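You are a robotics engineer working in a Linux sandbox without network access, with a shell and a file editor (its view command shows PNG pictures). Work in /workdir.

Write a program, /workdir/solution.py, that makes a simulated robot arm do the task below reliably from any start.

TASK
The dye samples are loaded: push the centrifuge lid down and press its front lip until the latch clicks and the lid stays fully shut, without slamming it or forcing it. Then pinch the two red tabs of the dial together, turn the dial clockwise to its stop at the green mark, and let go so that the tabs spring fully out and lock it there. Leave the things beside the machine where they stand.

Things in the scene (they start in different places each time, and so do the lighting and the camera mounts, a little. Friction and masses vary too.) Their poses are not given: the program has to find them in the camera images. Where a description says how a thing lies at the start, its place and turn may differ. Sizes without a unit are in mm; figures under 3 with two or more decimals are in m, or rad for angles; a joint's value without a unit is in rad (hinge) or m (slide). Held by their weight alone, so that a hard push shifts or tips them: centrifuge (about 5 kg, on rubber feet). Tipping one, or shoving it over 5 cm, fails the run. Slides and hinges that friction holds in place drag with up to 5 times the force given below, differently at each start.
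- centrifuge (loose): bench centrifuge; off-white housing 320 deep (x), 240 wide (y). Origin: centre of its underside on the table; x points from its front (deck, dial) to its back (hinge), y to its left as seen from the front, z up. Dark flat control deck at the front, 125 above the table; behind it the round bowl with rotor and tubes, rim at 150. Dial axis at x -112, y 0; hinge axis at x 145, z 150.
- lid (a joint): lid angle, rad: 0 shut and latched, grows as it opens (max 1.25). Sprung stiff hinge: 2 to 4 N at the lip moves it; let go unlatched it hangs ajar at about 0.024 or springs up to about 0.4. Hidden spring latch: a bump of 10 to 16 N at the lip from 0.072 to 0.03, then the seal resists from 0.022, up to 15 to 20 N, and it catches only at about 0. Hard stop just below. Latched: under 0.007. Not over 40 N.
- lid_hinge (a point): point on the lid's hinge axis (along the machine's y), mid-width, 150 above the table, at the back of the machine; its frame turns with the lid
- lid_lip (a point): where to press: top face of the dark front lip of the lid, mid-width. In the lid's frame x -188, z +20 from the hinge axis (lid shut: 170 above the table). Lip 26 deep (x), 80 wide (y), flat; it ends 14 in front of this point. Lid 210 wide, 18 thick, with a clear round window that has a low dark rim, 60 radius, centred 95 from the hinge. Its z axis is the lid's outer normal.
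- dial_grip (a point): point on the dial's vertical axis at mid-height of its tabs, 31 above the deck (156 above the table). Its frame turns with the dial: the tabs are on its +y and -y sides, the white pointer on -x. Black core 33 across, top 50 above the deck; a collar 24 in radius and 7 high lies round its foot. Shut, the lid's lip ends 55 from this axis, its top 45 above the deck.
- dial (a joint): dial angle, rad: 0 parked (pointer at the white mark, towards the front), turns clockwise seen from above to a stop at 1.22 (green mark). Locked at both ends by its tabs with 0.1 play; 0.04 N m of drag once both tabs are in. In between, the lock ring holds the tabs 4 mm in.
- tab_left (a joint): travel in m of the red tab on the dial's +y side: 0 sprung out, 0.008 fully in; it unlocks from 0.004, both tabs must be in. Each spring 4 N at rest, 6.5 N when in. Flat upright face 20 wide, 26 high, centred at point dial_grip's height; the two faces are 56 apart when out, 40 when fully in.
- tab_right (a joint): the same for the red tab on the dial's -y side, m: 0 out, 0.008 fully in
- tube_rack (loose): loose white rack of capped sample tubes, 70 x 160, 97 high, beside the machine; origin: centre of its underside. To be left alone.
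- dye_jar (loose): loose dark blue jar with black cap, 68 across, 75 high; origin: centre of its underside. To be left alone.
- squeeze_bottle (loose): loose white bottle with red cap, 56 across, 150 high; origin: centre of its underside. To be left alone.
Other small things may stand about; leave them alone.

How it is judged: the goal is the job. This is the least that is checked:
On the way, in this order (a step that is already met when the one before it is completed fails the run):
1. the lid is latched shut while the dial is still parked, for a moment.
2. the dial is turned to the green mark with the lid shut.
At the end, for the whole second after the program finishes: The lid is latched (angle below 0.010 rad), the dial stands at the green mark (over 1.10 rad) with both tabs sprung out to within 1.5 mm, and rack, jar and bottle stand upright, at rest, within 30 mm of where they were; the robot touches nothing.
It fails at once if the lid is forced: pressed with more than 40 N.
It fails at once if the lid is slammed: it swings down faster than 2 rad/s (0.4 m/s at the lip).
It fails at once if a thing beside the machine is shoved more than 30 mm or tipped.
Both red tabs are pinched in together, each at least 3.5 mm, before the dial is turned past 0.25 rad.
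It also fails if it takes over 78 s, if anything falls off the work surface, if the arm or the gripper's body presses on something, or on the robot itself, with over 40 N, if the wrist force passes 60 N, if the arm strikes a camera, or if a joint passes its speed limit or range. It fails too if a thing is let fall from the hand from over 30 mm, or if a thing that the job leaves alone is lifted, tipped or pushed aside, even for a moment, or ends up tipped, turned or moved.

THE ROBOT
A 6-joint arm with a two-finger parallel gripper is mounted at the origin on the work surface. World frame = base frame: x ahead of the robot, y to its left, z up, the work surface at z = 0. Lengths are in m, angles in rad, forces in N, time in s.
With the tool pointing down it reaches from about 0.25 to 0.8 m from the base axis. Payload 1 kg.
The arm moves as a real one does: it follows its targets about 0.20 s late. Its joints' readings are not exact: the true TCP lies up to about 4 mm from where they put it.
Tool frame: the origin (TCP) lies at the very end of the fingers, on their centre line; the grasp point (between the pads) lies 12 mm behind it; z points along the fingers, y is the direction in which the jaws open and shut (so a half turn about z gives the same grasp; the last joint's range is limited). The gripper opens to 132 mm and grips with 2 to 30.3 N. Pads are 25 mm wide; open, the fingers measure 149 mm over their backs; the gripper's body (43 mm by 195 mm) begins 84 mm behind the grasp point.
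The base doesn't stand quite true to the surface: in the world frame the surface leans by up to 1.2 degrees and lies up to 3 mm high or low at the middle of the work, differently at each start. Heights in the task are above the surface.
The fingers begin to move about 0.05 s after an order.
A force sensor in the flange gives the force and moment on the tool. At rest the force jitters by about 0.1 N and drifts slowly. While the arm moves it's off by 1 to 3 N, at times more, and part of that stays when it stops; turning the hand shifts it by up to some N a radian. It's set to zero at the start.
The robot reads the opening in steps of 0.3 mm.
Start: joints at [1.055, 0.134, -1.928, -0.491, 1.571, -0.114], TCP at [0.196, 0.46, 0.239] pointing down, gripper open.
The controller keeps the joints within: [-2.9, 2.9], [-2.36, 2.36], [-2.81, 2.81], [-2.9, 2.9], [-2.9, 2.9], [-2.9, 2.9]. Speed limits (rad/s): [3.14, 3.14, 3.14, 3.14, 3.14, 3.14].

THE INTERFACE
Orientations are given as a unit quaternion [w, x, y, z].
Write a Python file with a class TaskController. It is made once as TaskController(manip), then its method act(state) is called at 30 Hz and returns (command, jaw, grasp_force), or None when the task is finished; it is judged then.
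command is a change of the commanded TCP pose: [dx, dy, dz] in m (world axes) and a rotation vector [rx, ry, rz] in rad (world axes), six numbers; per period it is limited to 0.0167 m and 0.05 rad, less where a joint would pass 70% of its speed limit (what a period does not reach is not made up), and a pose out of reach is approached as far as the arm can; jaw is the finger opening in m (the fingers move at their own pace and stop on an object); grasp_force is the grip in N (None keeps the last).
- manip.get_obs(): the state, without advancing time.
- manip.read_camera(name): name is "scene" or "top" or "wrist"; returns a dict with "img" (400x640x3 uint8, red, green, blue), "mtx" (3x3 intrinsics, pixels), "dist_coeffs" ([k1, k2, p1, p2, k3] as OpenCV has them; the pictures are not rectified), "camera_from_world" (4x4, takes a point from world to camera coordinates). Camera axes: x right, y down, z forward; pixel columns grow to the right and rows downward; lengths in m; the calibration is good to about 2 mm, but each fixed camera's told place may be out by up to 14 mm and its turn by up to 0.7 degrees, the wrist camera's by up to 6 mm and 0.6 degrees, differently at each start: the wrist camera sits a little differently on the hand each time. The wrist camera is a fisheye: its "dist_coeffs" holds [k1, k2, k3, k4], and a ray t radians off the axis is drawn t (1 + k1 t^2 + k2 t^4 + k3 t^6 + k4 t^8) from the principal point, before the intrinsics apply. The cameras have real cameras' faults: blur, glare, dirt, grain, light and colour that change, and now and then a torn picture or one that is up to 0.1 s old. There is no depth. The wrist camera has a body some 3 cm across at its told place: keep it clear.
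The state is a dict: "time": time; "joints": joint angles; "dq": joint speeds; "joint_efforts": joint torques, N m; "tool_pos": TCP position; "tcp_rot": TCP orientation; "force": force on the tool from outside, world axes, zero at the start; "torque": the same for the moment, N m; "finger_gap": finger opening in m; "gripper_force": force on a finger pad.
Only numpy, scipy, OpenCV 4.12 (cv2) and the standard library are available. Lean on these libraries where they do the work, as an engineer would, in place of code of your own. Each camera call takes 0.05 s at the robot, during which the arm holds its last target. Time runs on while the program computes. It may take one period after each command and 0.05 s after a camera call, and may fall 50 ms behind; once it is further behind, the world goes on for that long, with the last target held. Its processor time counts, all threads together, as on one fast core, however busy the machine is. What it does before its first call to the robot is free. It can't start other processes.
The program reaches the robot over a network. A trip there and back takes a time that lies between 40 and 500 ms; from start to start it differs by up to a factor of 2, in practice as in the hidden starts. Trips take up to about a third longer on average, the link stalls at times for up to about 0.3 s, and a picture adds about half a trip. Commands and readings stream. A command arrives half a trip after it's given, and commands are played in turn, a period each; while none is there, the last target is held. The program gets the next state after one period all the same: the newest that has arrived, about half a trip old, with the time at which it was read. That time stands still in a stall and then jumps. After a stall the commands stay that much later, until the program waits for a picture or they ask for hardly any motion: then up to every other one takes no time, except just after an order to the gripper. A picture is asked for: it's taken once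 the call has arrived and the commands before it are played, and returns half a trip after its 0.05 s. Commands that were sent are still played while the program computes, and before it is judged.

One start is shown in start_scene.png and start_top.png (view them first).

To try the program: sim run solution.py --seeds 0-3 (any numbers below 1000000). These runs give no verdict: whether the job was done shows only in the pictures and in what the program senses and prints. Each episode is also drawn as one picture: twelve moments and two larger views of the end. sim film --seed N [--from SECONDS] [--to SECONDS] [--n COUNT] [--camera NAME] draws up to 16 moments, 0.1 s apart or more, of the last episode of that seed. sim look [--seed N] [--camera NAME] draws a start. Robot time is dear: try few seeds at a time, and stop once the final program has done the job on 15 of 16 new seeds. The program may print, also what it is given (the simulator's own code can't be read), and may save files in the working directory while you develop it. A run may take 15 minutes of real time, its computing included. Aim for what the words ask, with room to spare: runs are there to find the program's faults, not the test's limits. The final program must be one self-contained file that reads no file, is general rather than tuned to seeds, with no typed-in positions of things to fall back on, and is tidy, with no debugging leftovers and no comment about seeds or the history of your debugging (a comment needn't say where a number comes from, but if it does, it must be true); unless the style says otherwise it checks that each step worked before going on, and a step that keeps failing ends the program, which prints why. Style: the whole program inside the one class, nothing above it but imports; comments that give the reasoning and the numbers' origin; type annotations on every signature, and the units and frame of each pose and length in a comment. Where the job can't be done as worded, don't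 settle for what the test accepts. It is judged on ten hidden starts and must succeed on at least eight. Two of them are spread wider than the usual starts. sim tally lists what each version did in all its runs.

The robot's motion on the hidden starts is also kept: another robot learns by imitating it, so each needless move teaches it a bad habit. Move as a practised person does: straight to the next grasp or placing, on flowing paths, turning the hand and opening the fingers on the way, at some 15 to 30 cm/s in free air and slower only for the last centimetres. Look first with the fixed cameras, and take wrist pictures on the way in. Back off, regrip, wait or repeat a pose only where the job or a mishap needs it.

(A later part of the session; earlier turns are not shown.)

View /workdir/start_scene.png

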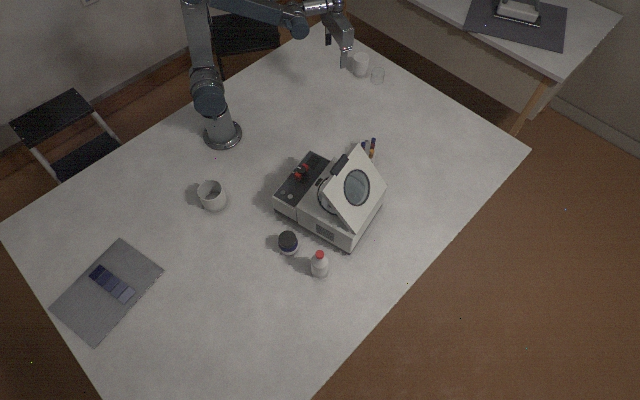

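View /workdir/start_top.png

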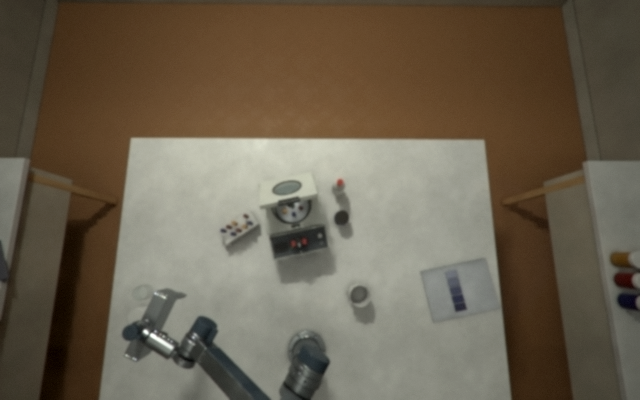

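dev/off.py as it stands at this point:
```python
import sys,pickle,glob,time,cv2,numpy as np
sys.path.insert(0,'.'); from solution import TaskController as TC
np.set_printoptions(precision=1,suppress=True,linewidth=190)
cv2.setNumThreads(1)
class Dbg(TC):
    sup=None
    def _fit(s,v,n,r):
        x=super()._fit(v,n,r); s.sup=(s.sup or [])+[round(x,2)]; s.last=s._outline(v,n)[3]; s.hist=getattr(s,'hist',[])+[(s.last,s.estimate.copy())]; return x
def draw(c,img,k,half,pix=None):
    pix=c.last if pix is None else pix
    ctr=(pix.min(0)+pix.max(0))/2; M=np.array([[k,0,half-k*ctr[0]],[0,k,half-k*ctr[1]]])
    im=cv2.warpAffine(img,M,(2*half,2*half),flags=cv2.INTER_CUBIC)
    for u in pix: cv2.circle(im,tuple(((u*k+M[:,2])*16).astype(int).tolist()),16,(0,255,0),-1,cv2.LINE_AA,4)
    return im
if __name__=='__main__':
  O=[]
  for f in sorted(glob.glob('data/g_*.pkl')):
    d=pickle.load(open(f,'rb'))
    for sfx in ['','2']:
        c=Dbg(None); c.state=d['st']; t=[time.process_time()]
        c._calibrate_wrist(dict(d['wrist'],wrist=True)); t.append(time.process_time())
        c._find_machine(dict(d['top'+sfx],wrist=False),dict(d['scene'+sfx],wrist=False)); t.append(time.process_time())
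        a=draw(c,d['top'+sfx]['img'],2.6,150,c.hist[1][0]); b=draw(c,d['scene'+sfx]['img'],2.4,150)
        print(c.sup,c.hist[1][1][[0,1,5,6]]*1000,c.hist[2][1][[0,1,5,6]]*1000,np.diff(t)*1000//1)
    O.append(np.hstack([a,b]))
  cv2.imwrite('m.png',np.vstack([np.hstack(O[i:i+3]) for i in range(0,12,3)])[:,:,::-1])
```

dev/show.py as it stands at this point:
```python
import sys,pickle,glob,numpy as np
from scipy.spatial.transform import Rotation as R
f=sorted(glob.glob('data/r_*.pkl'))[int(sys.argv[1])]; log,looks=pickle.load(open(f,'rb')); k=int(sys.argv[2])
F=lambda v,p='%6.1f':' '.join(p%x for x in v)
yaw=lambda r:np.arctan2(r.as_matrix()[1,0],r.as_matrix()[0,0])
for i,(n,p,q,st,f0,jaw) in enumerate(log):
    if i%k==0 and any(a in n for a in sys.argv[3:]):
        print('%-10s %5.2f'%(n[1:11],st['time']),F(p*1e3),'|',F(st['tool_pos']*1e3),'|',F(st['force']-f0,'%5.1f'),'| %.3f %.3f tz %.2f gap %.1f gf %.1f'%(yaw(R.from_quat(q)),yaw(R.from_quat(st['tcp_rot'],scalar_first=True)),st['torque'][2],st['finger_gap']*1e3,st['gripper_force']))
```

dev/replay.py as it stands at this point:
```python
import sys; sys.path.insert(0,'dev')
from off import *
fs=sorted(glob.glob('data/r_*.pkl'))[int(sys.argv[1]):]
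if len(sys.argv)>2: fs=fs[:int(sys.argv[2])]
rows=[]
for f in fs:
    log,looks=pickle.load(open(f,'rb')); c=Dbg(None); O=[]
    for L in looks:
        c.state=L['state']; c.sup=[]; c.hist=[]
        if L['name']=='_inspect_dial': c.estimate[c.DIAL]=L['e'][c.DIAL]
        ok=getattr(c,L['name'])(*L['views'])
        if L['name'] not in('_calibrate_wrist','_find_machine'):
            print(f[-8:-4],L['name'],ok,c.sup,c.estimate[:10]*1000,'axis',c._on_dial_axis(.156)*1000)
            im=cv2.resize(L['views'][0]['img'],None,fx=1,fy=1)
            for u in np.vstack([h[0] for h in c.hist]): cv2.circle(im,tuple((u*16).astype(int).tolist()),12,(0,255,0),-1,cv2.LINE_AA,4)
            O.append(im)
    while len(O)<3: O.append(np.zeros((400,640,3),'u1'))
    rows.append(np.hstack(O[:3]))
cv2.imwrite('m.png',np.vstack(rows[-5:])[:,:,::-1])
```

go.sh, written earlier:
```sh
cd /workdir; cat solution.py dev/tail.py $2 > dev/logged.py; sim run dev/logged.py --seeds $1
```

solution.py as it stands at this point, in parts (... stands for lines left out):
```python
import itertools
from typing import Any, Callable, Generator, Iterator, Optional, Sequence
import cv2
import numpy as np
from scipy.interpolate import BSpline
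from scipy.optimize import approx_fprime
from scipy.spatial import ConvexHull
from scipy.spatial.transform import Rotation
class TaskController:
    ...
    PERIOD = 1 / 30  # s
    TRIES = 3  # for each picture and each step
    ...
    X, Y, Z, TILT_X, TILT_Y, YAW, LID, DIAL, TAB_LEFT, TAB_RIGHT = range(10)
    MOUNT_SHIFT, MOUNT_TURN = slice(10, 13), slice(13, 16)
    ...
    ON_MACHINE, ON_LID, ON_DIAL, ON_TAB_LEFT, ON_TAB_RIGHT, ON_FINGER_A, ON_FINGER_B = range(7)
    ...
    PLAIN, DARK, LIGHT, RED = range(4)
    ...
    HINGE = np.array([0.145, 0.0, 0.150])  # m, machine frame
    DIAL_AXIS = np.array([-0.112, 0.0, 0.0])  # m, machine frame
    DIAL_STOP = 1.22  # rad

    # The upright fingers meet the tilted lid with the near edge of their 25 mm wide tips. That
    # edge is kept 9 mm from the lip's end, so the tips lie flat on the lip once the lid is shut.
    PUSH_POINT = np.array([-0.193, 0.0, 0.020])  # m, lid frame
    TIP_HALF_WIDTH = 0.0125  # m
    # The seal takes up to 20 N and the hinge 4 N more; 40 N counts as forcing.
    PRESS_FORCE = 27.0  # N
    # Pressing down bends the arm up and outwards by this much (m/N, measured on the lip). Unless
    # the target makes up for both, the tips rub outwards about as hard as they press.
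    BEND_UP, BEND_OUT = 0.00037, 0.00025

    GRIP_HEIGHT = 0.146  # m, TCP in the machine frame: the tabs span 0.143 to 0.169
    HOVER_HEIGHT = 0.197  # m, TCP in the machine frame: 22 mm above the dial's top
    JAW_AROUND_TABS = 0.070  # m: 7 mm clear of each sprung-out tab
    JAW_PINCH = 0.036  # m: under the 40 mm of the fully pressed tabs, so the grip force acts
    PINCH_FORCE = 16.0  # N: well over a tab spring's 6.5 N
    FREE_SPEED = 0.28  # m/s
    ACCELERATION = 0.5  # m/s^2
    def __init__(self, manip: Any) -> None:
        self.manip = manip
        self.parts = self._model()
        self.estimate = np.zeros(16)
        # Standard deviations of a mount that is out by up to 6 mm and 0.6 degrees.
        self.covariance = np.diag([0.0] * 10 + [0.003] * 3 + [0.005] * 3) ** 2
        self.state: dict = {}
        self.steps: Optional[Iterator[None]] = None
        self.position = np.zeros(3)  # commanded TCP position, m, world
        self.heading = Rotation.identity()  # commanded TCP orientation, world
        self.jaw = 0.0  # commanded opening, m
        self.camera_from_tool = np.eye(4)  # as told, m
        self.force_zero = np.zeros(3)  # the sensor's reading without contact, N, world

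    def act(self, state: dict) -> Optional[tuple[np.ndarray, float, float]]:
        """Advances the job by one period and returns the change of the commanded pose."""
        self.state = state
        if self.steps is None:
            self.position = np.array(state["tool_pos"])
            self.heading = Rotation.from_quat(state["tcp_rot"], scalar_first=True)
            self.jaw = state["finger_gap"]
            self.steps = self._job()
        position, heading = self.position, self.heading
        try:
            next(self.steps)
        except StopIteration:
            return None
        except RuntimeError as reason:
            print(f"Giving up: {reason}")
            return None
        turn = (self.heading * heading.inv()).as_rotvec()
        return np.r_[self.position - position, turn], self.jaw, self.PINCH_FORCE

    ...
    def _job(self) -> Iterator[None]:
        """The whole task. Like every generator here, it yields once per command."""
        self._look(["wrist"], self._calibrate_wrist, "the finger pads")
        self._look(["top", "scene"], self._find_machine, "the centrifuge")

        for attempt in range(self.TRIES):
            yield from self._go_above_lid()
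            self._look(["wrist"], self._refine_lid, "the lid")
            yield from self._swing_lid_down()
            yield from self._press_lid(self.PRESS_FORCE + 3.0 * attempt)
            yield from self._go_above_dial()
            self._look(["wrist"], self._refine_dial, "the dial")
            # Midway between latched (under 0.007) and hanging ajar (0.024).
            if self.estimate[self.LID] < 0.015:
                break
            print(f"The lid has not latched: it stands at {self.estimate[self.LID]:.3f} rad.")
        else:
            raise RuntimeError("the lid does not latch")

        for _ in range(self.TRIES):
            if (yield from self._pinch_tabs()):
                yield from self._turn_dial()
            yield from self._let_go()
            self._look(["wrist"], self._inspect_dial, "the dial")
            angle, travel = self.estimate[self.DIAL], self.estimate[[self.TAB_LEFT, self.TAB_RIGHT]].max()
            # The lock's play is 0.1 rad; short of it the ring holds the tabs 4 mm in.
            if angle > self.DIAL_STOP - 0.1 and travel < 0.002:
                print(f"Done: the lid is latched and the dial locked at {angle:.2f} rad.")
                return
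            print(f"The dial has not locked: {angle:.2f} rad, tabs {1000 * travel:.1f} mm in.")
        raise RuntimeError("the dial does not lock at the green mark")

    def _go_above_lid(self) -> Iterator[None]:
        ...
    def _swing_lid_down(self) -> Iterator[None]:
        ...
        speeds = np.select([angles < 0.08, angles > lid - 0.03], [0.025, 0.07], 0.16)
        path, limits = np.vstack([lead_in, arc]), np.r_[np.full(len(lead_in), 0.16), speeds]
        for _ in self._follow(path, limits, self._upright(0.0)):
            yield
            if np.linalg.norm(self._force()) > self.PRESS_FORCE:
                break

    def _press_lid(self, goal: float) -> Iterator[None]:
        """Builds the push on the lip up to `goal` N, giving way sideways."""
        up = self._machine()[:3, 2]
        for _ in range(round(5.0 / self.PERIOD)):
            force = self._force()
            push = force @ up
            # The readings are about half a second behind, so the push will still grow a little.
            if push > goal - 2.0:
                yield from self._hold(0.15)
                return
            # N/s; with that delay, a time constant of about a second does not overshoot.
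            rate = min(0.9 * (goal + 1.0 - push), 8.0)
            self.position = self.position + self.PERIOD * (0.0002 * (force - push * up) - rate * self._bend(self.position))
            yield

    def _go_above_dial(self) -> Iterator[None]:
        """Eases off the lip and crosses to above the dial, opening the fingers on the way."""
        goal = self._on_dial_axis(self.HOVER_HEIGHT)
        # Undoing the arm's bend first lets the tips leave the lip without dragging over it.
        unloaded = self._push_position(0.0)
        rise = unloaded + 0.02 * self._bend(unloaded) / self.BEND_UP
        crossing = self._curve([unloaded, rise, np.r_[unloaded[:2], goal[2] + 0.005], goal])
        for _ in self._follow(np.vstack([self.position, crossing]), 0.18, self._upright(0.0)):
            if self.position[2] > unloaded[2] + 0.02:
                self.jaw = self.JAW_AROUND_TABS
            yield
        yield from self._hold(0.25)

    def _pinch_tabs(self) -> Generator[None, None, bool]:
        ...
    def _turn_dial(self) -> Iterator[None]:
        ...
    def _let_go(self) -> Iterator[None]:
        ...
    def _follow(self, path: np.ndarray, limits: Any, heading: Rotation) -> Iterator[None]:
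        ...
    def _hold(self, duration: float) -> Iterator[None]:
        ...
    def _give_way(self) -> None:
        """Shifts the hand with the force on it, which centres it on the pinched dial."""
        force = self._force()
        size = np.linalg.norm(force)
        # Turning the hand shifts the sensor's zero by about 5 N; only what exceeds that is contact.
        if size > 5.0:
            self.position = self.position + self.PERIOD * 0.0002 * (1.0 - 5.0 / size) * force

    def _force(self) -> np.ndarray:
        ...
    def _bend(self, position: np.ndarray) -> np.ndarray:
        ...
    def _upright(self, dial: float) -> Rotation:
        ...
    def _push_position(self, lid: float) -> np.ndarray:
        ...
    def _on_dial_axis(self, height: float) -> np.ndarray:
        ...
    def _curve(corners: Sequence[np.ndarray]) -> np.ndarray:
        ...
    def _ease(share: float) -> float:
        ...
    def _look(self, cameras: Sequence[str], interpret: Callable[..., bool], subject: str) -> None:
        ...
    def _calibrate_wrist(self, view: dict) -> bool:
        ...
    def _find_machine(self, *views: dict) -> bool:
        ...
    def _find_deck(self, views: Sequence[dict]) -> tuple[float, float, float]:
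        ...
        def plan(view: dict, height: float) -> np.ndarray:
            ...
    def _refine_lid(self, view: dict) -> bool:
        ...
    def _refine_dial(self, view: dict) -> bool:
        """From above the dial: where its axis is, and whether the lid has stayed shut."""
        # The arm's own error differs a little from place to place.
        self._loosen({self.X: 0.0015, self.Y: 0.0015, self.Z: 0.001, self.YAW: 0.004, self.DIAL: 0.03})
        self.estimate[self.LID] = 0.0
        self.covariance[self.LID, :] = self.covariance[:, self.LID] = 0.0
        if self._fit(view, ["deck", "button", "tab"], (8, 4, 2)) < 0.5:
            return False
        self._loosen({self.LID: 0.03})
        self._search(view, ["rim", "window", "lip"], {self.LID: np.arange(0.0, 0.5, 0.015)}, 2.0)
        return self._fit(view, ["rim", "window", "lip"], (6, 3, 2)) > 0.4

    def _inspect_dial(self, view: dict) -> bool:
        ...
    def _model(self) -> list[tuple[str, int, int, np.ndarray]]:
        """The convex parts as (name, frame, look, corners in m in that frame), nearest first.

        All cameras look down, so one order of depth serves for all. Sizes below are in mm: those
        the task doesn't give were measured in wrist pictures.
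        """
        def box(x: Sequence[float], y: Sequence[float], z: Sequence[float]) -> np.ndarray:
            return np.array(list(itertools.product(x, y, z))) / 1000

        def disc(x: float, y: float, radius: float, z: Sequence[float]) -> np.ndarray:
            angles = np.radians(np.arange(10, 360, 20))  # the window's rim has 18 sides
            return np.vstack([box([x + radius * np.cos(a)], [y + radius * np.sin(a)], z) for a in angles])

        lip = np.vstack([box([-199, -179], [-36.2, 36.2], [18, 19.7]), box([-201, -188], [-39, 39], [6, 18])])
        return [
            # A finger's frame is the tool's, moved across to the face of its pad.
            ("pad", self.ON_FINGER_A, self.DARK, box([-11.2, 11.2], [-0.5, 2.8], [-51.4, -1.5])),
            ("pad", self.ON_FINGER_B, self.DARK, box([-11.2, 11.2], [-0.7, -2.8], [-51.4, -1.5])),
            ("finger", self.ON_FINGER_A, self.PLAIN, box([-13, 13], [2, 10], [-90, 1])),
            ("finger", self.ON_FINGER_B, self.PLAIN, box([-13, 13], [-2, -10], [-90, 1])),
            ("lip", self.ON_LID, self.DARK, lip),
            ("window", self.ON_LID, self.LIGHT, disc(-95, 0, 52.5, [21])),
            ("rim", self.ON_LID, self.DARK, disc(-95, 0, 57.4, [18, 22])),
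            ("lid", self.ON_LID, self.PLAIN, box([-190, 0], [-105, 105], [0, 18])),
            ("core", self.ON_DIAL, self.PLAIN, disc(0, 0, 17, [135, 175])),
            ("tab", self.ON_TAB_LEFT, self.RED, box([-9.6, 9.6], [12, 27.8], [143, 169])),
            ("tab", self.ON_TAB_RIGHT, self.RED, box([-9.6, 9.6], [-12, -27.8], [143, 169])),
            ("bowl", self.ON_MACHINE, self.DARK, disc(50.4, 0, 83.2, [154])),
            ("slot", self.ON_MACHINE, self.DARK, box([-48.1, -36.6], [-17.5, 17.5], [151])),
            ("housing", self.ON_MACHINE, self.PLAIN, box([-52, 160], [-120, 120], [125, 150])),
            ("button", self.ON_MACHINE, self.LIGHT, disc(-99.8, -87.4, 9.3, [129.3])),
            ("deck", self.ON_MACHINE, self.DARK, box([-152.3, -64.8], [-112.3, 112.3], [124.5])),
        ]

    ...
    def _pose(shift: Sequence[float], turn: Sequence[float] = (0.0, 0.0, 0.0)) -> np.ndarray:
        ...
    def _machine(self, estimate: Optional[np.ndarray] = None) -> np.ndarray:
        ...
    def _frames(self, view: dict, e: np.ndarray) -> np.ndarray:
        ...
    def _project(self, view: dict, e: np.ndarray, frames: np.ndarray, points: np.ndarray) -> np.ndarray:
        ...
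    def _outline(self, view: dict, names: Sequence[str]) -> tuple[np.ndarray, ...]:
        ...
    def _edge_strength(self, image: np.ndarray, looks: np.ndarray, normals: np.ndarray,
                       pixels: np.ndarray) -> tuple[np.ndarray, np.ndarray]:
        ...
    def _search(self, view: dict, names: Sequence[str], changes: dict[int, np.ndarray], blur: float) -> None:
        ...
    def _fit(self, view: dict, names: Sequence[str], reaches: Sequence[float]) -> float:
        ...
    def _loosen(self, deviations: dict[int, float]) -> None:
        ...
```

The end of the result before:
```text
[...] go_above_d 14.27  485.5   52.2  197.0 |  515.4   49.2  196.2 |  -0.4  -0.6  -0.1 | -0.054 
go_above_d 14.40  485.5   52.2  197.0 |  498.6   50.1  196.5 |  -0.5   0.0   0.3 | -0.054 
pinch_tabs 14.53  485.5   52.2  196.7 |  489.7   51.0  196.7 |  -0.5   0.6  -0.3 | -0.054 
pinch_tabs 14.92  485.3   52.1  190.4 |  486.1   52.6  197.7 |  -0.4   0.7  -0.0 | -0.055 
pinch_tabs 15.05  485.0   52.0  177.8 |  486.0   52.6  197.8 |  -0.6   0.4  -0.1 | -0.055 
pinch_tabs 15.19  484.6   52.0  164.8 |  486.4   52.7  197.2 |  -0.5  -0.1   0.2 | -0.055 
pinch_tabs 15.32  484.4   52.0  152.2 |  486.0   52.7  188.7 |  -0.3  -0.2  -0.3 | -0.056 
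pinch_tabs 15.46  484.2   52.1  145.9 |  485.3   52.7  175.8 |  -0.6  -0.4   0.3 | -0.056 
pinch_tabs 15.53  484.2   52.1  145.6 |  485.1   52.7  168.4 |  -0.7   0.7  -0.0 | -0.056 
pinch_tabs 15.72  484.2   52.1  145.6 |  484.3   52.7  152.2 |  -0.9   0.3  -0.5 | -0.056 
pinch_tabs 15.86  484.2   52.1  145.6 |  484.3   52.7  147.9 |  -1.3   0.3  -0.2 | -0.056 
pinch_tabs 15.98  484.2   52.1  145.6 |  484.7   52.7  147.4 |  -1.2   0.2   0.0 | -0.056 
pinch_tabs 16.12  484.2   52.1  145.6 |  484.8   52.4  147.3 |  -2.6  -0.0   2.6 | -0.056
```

```bash
cd /workdir; cat > dev/t4.py <<'E'
import sys; sys.path.insert(0,'dev')
from off import *
O=[];P=[]
for f in sorted(glob.glob('data/r_*.pkl')):
    log,looks=pickle.load(open(f,'rb')); c=Dbg(None)
    for L in looks:
        c.state=L['state']; c.estimate=L['e2']; c.camera_from_tool=L['ct']; v=L['views'][0]
        if L['name']=='_refine_dial':
            k=3; im=cv2.resize(v['img'],None,fx=k,fy=k,interpolation=cv2.INTER_CUBIC)
            for u in c._outline(v,['lip','rim','window','deck'])[3]: cv2.circle(im,tuple((((u+.5)*k-.5)*16).astype(int).tolist()),16,(0,255,0),-1,cv2.LINE_AA,4)
            O.append(im[0:540,500:1450]); print(f,c.estimate[6])
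        if L['name']=='_inspect_dial': P.append(cv2.resize(v['img'][0:330,100:310],None,fx=3,fy=3,interpolation=cv2.INTER_CUBIC))
cv2.imwrite('m.png',np.vstack([np.hstack(O[:2]),np.hstack(O[2:4])])[:,:,::-1]);cv2.imwrite('m2.png',np.hstack(P)[:,:,::-1])
E
python3 dev/t4.py;  python3 dev/show.py -2 3 press above_d | cut -c1-90
```

View /workdir/m.png

View /workdir/m2.png

```text
data/r_1799217010796714116.pkl 0.013927304074447979
data/r_1799217110070200374.pkl 0.014731970471860222
data/r_1799217116911028777.pkl 0.02242105621832603
data/r_1799217116911028777.pkl 0.006205787473886032
press_lid   7.38  505.5  -42.5  167.1 |  510.0  -42.8  178.6 |  -1.0   0.3  10.6 | 0.020 0
press_lid   7.47  505.5  -42.5  167.1 |  509.8  -42.8  177.3 |  -0.7   0.1  11.5 | 0.020 0
press_lid   7.58  505.5  -42.5  167.1 |  509.5  -42.8  175.2 |  -0.4  -0.1  13.4 | 0.020 0
press_lid   7.67  505.5  -42.5  167.1 |  509.2  -42.8  173.6 |   1.9  -0.4  11.2 | 0.020 0
press_lid   7.78  505.5  -42.5  167.1 |  508.7  -42.7  171.7 |   5.7  -0.3   5.6 | 0.020 0
press_lid   7.88  505.5  -42.5  167.1 |  508.7  -42.7  171.2 |   5.0  -0.8   6.7 | 0.020 0
go_above_d  7.97  505.7  -42.5  167.2 |  508.7  -42.7  171.2 |   4.9  -0.7   7.3 | 0.020 0
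go_above_d  8.09  509.2  -42.8  168.5 |  508.7  -42.7  171.2 |   4.7  -0.5   7.5 | 0.020 0
go_above_d  8.18  512.9  -43.1  176.3 |  508.7  -42.7  171.2 |   4.8  -0.8   7.5 | 0.020 0
go_above_d  8.28  509.0  -43.4  188.1 |  508.7  -42.7  171.1 |   4.6  -0.8   7.6 | 0.020 0
go_above_d  8.38  493.1  -43.5  194.0 |  508.6  -42.7  170.3 |   1.9  -0.4  10.1 | 0.020 0
go_above_d  8.47  475.7  -43.7  195.9 |  508.4  -42.7  170.5 |   1.3  -0.6   0.8 | 0.020 0
go_above_d  8.59  458.5  -44.0  196.1 |  506.7  -42.4  174.4 |   0.9  -0.4  -2.4 | 0.020 0
go_above_d  8.68  445.2  -44.3  195.7 |  503.7  -42.9  184.8 |   0.5   0.6  -0.4 | 0.020 0
go_above_d  8.78  436.6  -44.5  195.3 |  492.0  -43.4  192.6 |   0.4  -0.6  -0.7 | 0.020 0
go_above_d  8.88  432.7  -44.6  195.0 |  474.0  -43.5  194.7 |  -0.4  -0.1  -1.1 | 0.020 0
go_above_d  8.98  432.4  -44.6  195.0 |  458.0  -43.6  194.8 |  -0.8  -0.4  -0.2 | 0.020 0
go_above_d  9.09  432.4  -44.6  195.0 |  445.1  -43.8  194.8 |  -0.7  -0.3  -0.5 | 0.020 0
go_above_d  9.18  432.4  -44.6  195.0 |  438.3  -44.0  194.8 |  -0.3  -0.3  -1.2 | 0.020 0
```

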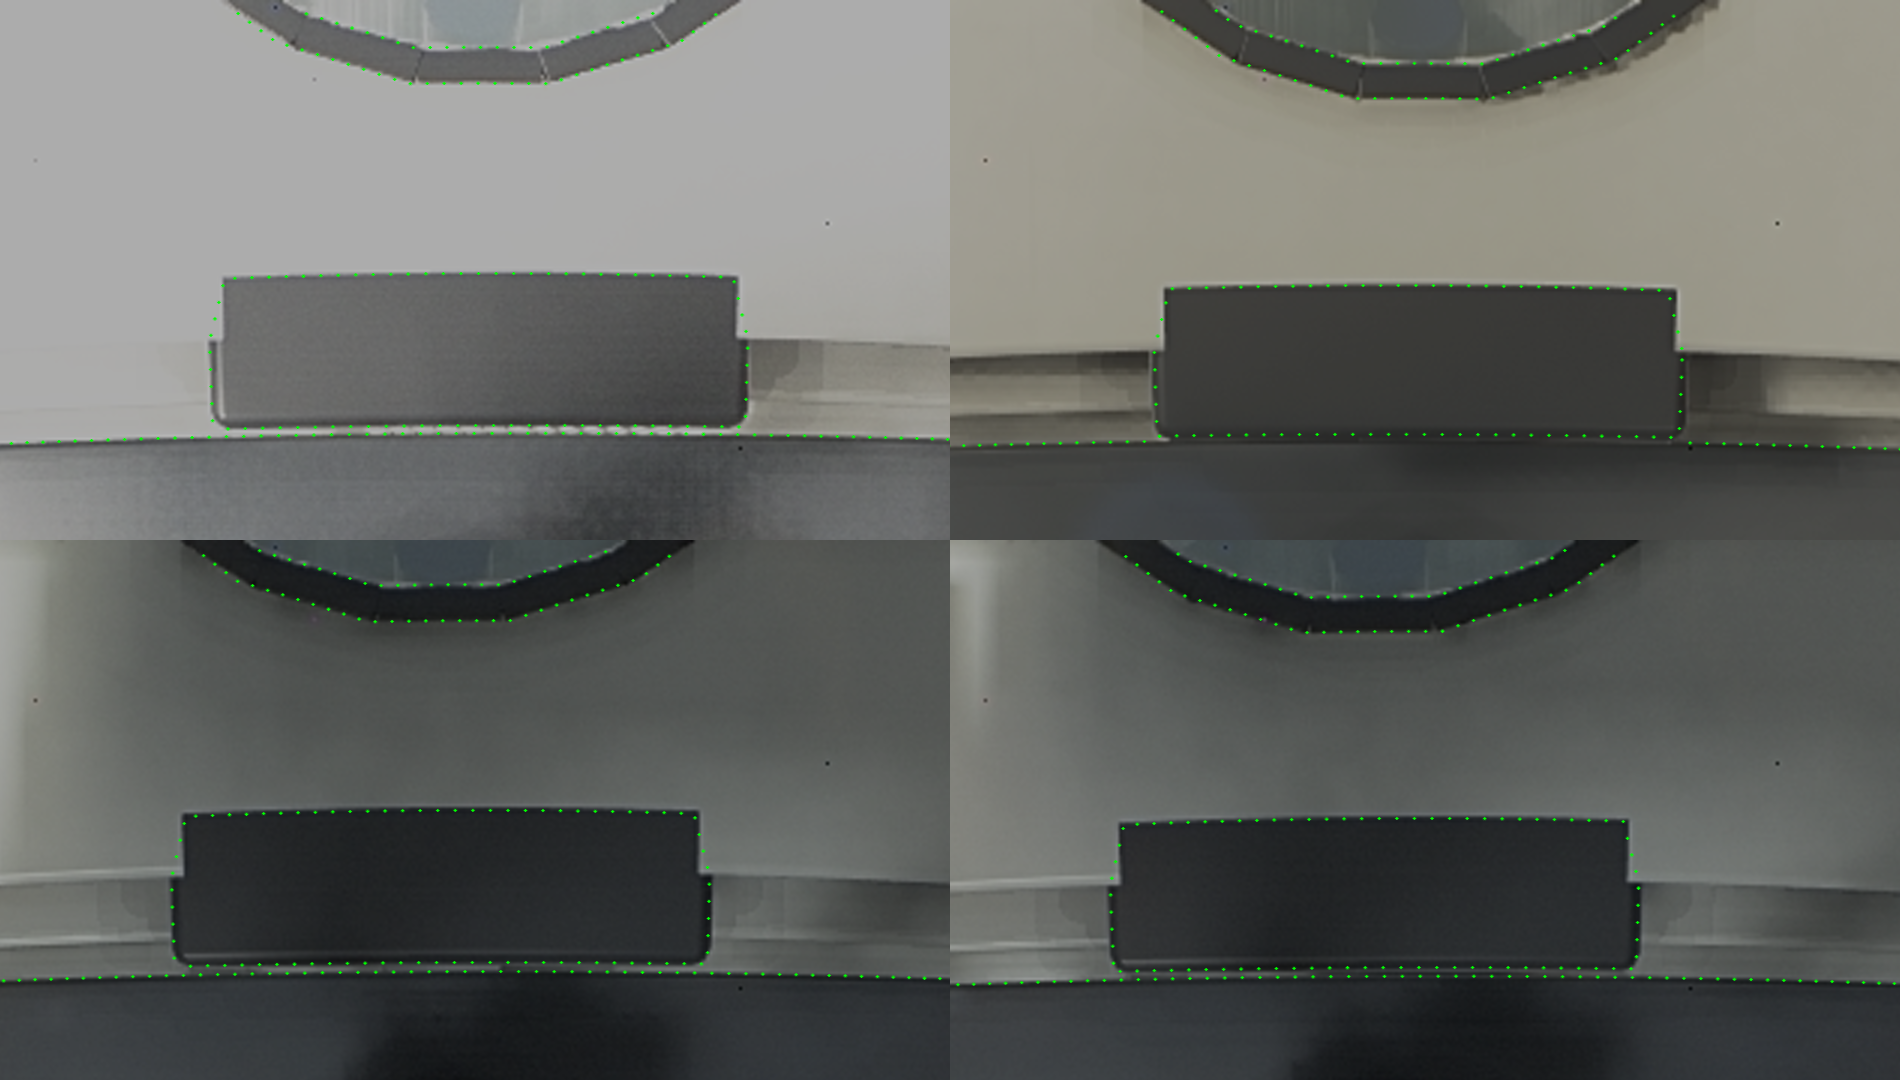

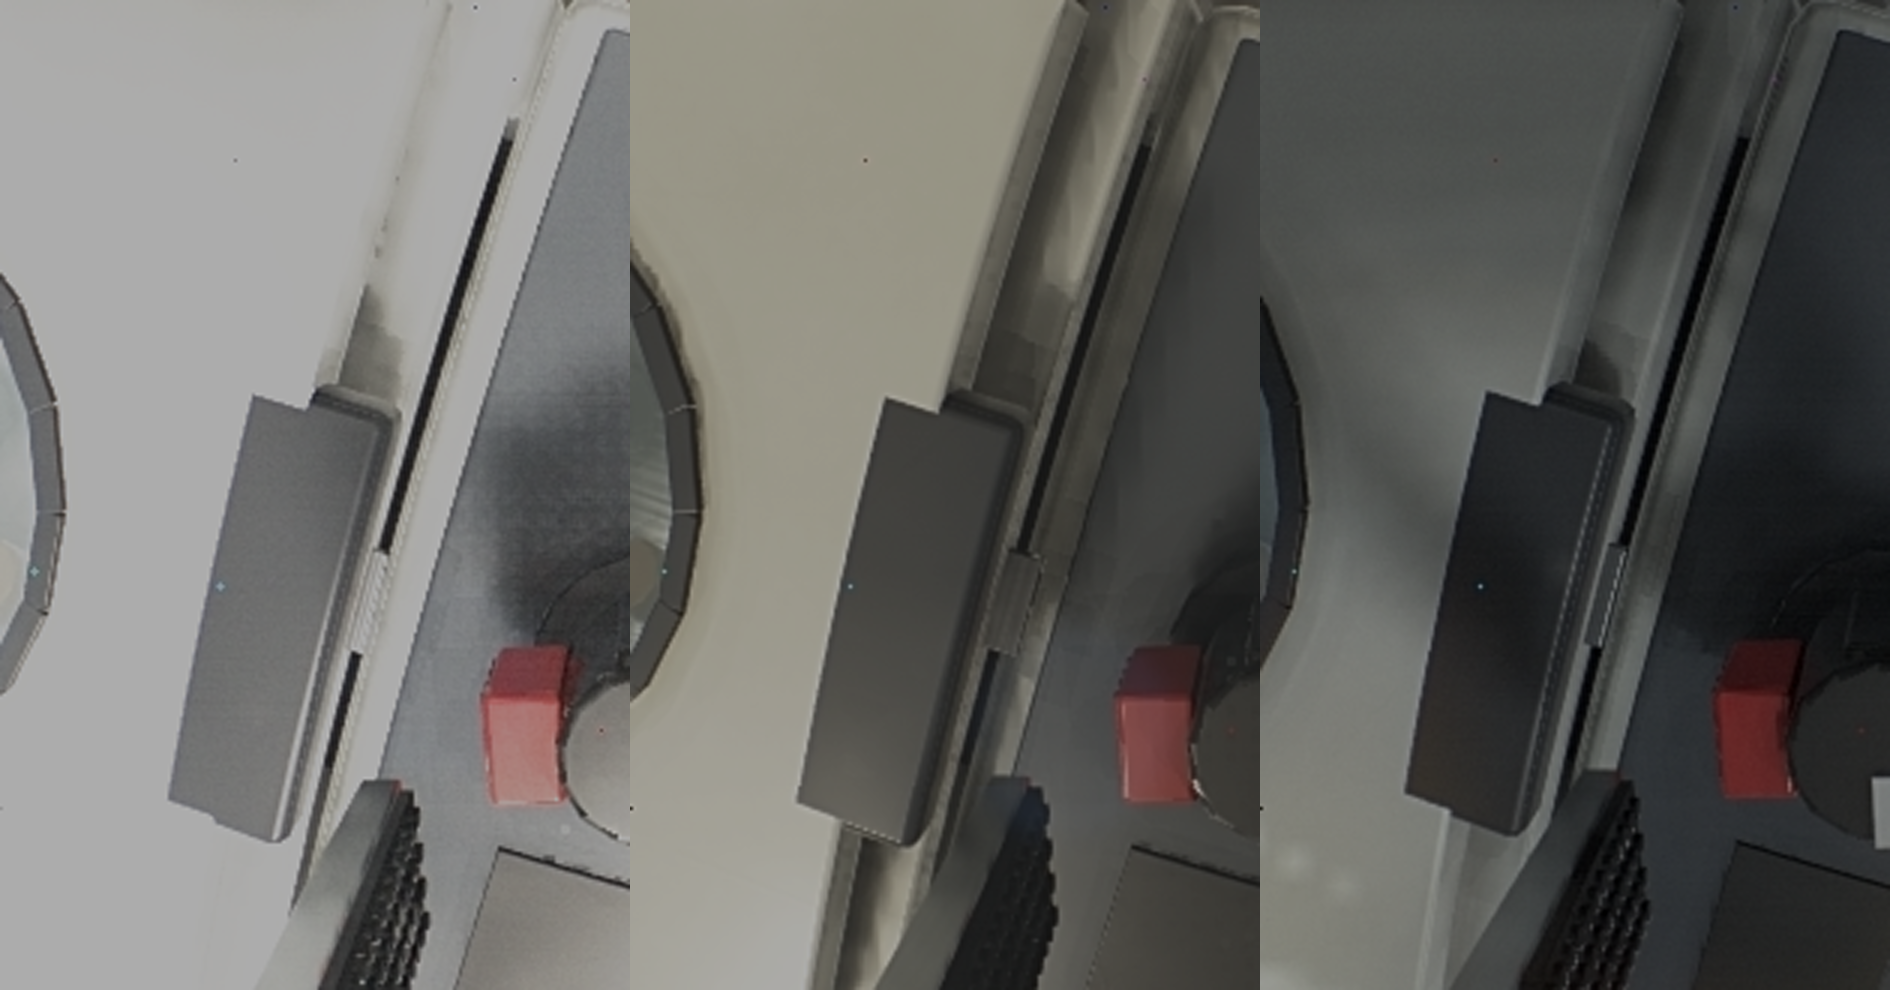

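```bash
cd /workdir; cat > dev/t5.py <<'E'
import sys; sys.path.insert(0,'dev')
from off import *
import itertools
box=lambda x,y,z: np.array(list(itertools.product(x,y,z)))/1000
def mk():
    c=Dbg(None); i=[p[0] for p in c.parts].index('lip')
    c.parts[i:i+1]=[('lip',1,1,box([-199,-179],[-36.8,36.8],[18,20]))]
    c.parts.insert(i+4,('nose',1,1,box([-201.3,-180],[-39.3,39.3],[6,17])))
    return c
for f in sorted(glob.glob('data/r_*.pkl')):
    log,looks=pickle.load(open(f,'rb'))
    for L in looks:
        if L['name'] not in('_refine_dial','_inspect_dial'): continue
        out=[]
        for names in (['lip'],['rim'],['window'],['lip','rim','window']):
          for f2 in (Dbg,mk):
            c=f2(None) if f2 is Dbg else mk(); c.state=L['state']; c.estimate=L['e2'].copy(); c.covariance=L['c'].copy(); c.camera_from_tool=L['ct']; v=L['views'][0]
            c._loosen({0:.002,1:.002,2:.002,5:.004,6:.05}); c._fit(v,['deck','button','tab']+names,(3,2,2,1.5)); out.append(c.estimate[6]*1000)
        print(f[-8:],L['name'],np.array(out),np.sqrt(c.covariance[6,6])*1000)
E
python3 dev/t5.py
```

```text
4116.pkl _refine_dial [17.9 12.1 14.9 13.   9.5  9.3 14.5 11.2] 6.012668243050793
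4116.pkl _inspect_dial [10.4 12.9 19.2 19.2 13.6 13.6 12.8 15.2] 3.904450403989453
0374.pkl _refine_dial [27.9 25.2 11.1 11.1  7.7  7.7 16.6 10.2] 7.718177425474747
0374.pkl _inspect_dial [22.3 21.2 22.1 22.1 21.2 21.2 22.1 21.4] 3.5273120008593017
8777.pkl _refine_dial [35.6 28.1 20.7 20.7 14.4 14.4 22.8 17.4] 5.557086409033297
8777.pkl _refine_dial [19.2 12.1 -0.3 -0.3  0.   0.   7.5 -0.8] 5.864240638736849
8777.pkl _inspect_dial [ 9.2  7.9 11.3 11.3  8.9  8.9  9.1  9.1] 3.3282629554029413
```

```bash
cd /workdir; python3 - <<'E'
s=open('solution.py').read()
s=s.replace('''        lip = np.vstack([box([-199, -179], [-36.2, 36.2], [18, 19.7]), box([-201, -188], [-39, 39], [6, 18])])
''','')
s=s.replace('''            ("lip", self.ON_LID, self.DARK, lip),
''','''            # The lip is narrower where it lies on the lid; the seam hides where its halves meet.
            ("seam", self.ON_LID, self.PLAIN, box([-194, -187], [-36, 36], [19])),
            ("lip", self.ON_LID, self.DARK, box([-190, -179], [-36.8, 36.8], [18, 20])),
            ("lip", self.ON_LID, self.DARK, box([-201.3, -190], [-39.5, 39.5], [6, 17])),
''')
a=s.index("    def _press_lid"); b=s.index("    def _go_above_dial")
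s=s[:a]+'''    def _press_lid(self, goal: float) -> Iterator[None]:
        """Builds the push on the lip up to `goal` N, or further if the lid is still yielding then."""
        up = self._machine()[:3, 2]
        trace = []  # push (N) and height of the TCP (m) so far
        for _ in range(round(6.0 / self.PERIOD)):
            force = self._force()
            push, height = force @ up, self.state["tool_pos"] @ up
            trace.append((push, height))
            # The readings are about half a second behind, so the push will still grow a little.
            if push > goal - 2.0:
                # On the hard stop only the arm's flex shows, 0.2 mm/N; on the seal it is over 0.4.
                give = [(z - height) / (push - f) for f, z in trace if f < push - 5.0]
                if not give or give[-1] < 0.0003 or goal >= self.PRESS_LIMIT:
                    break
                goal = self.PRESS_LIMIT
            if self.fresh:
                # N/s; with that delay, a time constant of about a second hardly overshoots.
                rate = min(0.9 * (goal + 1.0 - push), 8.0)
                sideways = 0.0002 * (force - push * up)  # m/s, relieves what rubbing is left
                self.position = self.position + self.PERIOD * (sideways - rate * self._bend(self.position))
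            yield
        yield from self._hold(0.1)

'''+s[b:]
s=s.replace("    PRESS_FORCE = 27.0  # N\n","    PRESS_FORCE, PRESS_LIMIT = 27.0, 33.0  # N\n")
s=s.replace("self._press_lid(self.PRESS_FORCE + 3.0 * attempt)","self._press_lid(self.PRESS_LIMIT if attempt else self.PRESS_FORCE)")
s=s.replace('''        self.state = state
        if self.steps''','''        self.fresh = state["time"] != self.state.get("time")
        self.state = state
        if self.steps''').replace('''        self.state: dict = {}
''','''        self.state: dict = {}
        self.fresh = True  # False while the link stalls and repeats its last reading
''').replace("if size > 5.0:","if self.fresh and size > 5.0:")
s=s.replace('''        return self._fit(view, ["rim", "window", "lip"], (6, 3, 2)) > 0.4''','''        # From straight above, the lip's apparent width tells its height best.
        return self._fit(view, ["lip"], (6, 3, 2)) > 0.4''').replace("self._loosen({self.LID: 0.03})","self._loosen({self.LID: 0.1})")
open('solution.py','w').write(s)
E
python3 dev/replay.py -3; sh dev/go.sh 3-6 | grep -v "calibrate\|drawn"
```

```text
4116 _refine_lid True [0.74] [556.  -51.1   0.3  14.7   1.2 -49.3 979.8   0.    0.    0. ] axis [444.3 -47.8 156.5]
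4116 _refine_dial True [0.93, 0.97] [556.5 -53.   -0.3  14.5   1.7 -44.3  11.8   2.7   0.    0. ] axis [444.9 -50.3 156. ]
4116 _inspect_dial True [0.81, 0.69] [ 556.9  -53.2   -0.2   15.4    1.4  -43.7   10.3 1207.7   -0.9    0.6] axis [445.2 -50.7 156. ]
0374 _refine_lid True [0.79] [ 544.1  -39.8   -2.3   13.2    3.2   20.2 1006.1    0.     0.     0. ] axis [432.6 -44.1 154. ]
0374 _refine_dial True [0.96, 0.78] [544.4 -41.   -3.   12.7   0.4  22.4  24.8   0.4   0.    0. ] axis [432.5 -45.5 153. ]
0374 _inspect_dial True [0.91, 1.0] [ 544.3  -40.7   -2.6   14.8   -0.3   22.2   23.4 1220.2   -0.5    0.8] axis [432.2 -45.5 153.3]
8777 _refine_lid True [0.76] [593.4  48.4  -2.1   3.9  16.1 -56.8 941.    0.    0.    0. ] axis [484.1  54.2 155.7]
8777 _refine_dial True [0.95, 0.94] [593.5  46.4  -2.2   2.7  18.  -54.3  30.   -3.4   0.    0. ] axis [484.5  52.1 155.8]
8777 _refine_lid True [0.77] [593.   47.1  -2.6   5.3  22.1 -54.7  23.2  -3.4   0.    0. ] axis [484.6  52.4 155.9]
8777 _refine_dial True [0.97, 0.95] [593.   46.6  -2.7   4.6  21.7 -54.3  13.5   1.6   0.    0. ] axis [484.6  52.  155.7]
8777 _inspect_dial True [0.94, 0.94] [ 593.    46.3   -2.6    4.6   20.8  -54.1   10.2 1226.    -0.4    0.5] axis [484.4  51.7 155.7]
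seed 3: ran (18.05 s, 0.76 s of it while the program computed)
  peaks (forces smoothed over 0.04 s; joint_speed as a share of its limit): {'wrist_N': 25.49, 'joint_speed': 0.35}
  printed:
      0.7 _find_machine True [0.7, 0.9] 547.2 0.9 0.0 0.0 -0.0 -196.4 956.6 0.0 0.0 0.0 -0.7 1.4 -3.9 -1.6 -1.9 -2.3 cpu 2.31
      4.7 _refine_lid True [0.79] 542.2 11.6 -3.9 11.7 -6.8 -211.3 989.4 0.0 0.0 0.0 -0.3 1.6 -3.9 -0.1 -3.8 -1.9 cpu 0.08
     11.8 _refine_dial True [0.94, 0.8] 542.8 9.4 -5.5 9.0 -11.9 -208.2 12.4 -0.4 0.0 0.0 0.1 1.3 -3.8 -2.5 -5.9 -1.0 cpu 0.08
     16.6 _inspect_dial True [0.86, 0.97] 543.0 9.1 -5.6 9.5 -12.5 -208.2 8.9 1215.6 -0.3 0.5 0.0 1.2 -3.8 -3.0 -5.7 -1.0 cpu 0.10
    Done: the lid is latched and the dial locked at 1.22 rad.
    /workdir/data/r_1799217310904864851.pkl
seed 4: ran (26.54 s, 0.83 s of it while the program computed)
  peaks (forces smoothed over 0.04 s; joint_speed as a share of its limit): {'wrist_N': 36.71, 'joint_speed': 0.35}
  printed:
      0.7 _find_machine True [0.81, 0.89] 522.3 6.8 -0.0 -0.0 0.0 -294.8 1104.3 0.0 0.0 0.0 -0.8 -1.1 2.8 -0.1 -1.4 -4.5 cpu 3.26
      4.9 _refine_lid True [0.69] 531.2 4.4 0.4 3.1 11.2 -297.3 1105.6 0.0 0.0 0.0 -0.8 -1.4 2.9 -2.7 -1.3 -4.5 cpu 0.08
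     10.4 _refine_dial True [0.92, 0.92] 530.8 2.6 1.1 2.0 15.8 -295.0 15.8 1.5 0.0 0.0 -0.5 -1.4 2.8 -2.4 -2.7 -3.8 cpu 0.08
    The lid has not latched: it stands at 0.016 rad.
     11.8 _refine_lid True [0.77] 531.6 2.1 1.8 -3.0 13.9 -294.5 5.6 1.4 0.0 0.0 -0.5 -1.4 2.8 -2.4 -2.7 -3.8 cpu 0.10
     15.3 _refine_dial True [0.94, 0.86] 531.0 2.3 1.5 -1.8 15.0 -294.0 19.3 2.0 0.0 0.0 -0.5 -1.4 2.9 -2.6 -2.7 -3.7 cpu 0.08
    The lid has not latched: it stands at 0.019 rad.
     16.8 _refine_lid True [0.76] 531.2 2.3 1.8 -2.0 16.2 -296.6 10.4 2.0 0.0 0.0 -0.5 -1.4 2.9 -2.6 -2.7 -3.7 cpu 0.09
     20.2 _refine_dial True [0.94, 0.93] 530.9 2.3 1.3 -1.1 16.1 -294.6 14.0 3.2 0.0 0.0 -0.5 -1.5 2.9 -2.9 -2.7 -3.7 cpu 0.07
     25.1 _inspect_dial True [0.85, 1.0] 531.1 2.0 1.1 0.2 15.4 -295.6 9.9 1221.7 -0.3 0.5 -0.6 -1.5 2.9 -3.4 -2.0 -3.6 cpu 0.10
    Done: the lid is latched and the dial locked at 1.22 rad.
    /workdir/data/r_1799217323725782558.pkl
seed 5: ran (21.33 s, 0.7 s of it while the program computed)
  peaks (forces smoothed over 0.04 s; joint_speed as a share of its limit): {'wrist_N': 43.44, 'joint_speed': 0.19}
  printed:
      0.7 _find_machine True [0.76, 0.99] 525.7 107.6 0.0 0.0 -0.0 256.9 949.6 0.0 0.0 0.0 0.4 -3.4 -0.1 0.0 0.3 2.0 cpu 2.81
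      4.3 _refine_lid True [0.81] 525.2 115.0 -0.1 16.5 6.3 251.3 950.5 0.0 0.0 0.0 0.9 -3.4 -0.1 -0.3 -2.5 2.3 cpu 0.08
     11.0 _refine_dial True [0.96, 0.85] 525.6 113.7 -0.6 17.0 4.0 254.3 16.8 -3.3 0.0 0.0 1.2 -3.5 -0.1 -0.7 -4.2 2.9 cpu 0.09
    The lid has not latched: it stands at 0.017 rad.
     12.4 _refine_lid True [0.62] 527.1 113.7 -1.7 15.1 -6.0 254.9 16.6 -3.3 0.0 0.0 1.2 -3.5 -0.1 -0.4 -4.1 2.9 cpu 0.10
     15.5 _refine_dial True [0.94, 0.87] 526.1 113.8 -0.2 17.3 -0.9 254.9 20.7 -1.6 0.0 0.0 1.2 -3.3 -0.2 0.6 -4.2 3.0 cpu 0.10
    The lid has not latched: it stands at 0.021 rad.
     16.9 _refine_lid True [0.68] 526.6 114.2 -0.8 18.7 -3.0 254.1 10.9 -1.6 0.0 0.0 1.2 -3.3 -0.2 0.7 -4.2 2.9 cpu 0.10
     20.0 _refine_dial True [0.98, 0.84] 525.8 113.7 0.0 18.4 1.6 254.3 17.4 -1.2 0.0 0.0 1.3 -3.2 -0.2 1.4 -4.3 3.0 cpu 0.07
    The lid has not latched: it stands at 0.017 rad.
    Giving up: the lid does not latch
    /workdir/data/r_1799217316347141892.pkl
seed 6: ran (18.01 s, 0.82 s of it while the program computed)
  peaks (forces smoothed over 0.04 s; joint_speed as a share of its limit): {'wrist_N': 25.26, 'joint_speed': 0.35}
  printed:
      0.7 _find_machine True [0.79, 0.92] 575.2 -13.7 0.0 -0.0 0.0 -191.3 881.7 0.0 0.0 0.0 0.7 2.2 -5.5 -2.1 -0.7 -3.5 cpu 1.70
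      4.9 _refine_lid True [0.76] 572.1 -11.1 0.8 8.4 13.3 -204.7 880.9 0.0 0.0 0.0 0.9 1.8 -5.4 -5.1 -1.7 -3.3 cpu 0.07
     11.7 _refine_dial True [0.92, 0.95] 571.9 -13.2 0.7 7.2 14.9 -203.2 11.6 3.8 0.0 0.0 1.3 1.7 -5.4 -5.7 -3.7 -2.4 cpu 0.08
     16.6 _inspect_dial True [0.93, 0.97] 572.0 -13.5 0.5 7.7 14.5 -203.6 9.7 1224.3 -0.4 0.4 1.3 1.7 -5.3 -6.0 -3.4 -2.4 cpu 0.09
    Done: the lid is latched and the dial locked at 1.22 rad.
    /workdir/data/r_1799217310829830257.pkl
4 run
```

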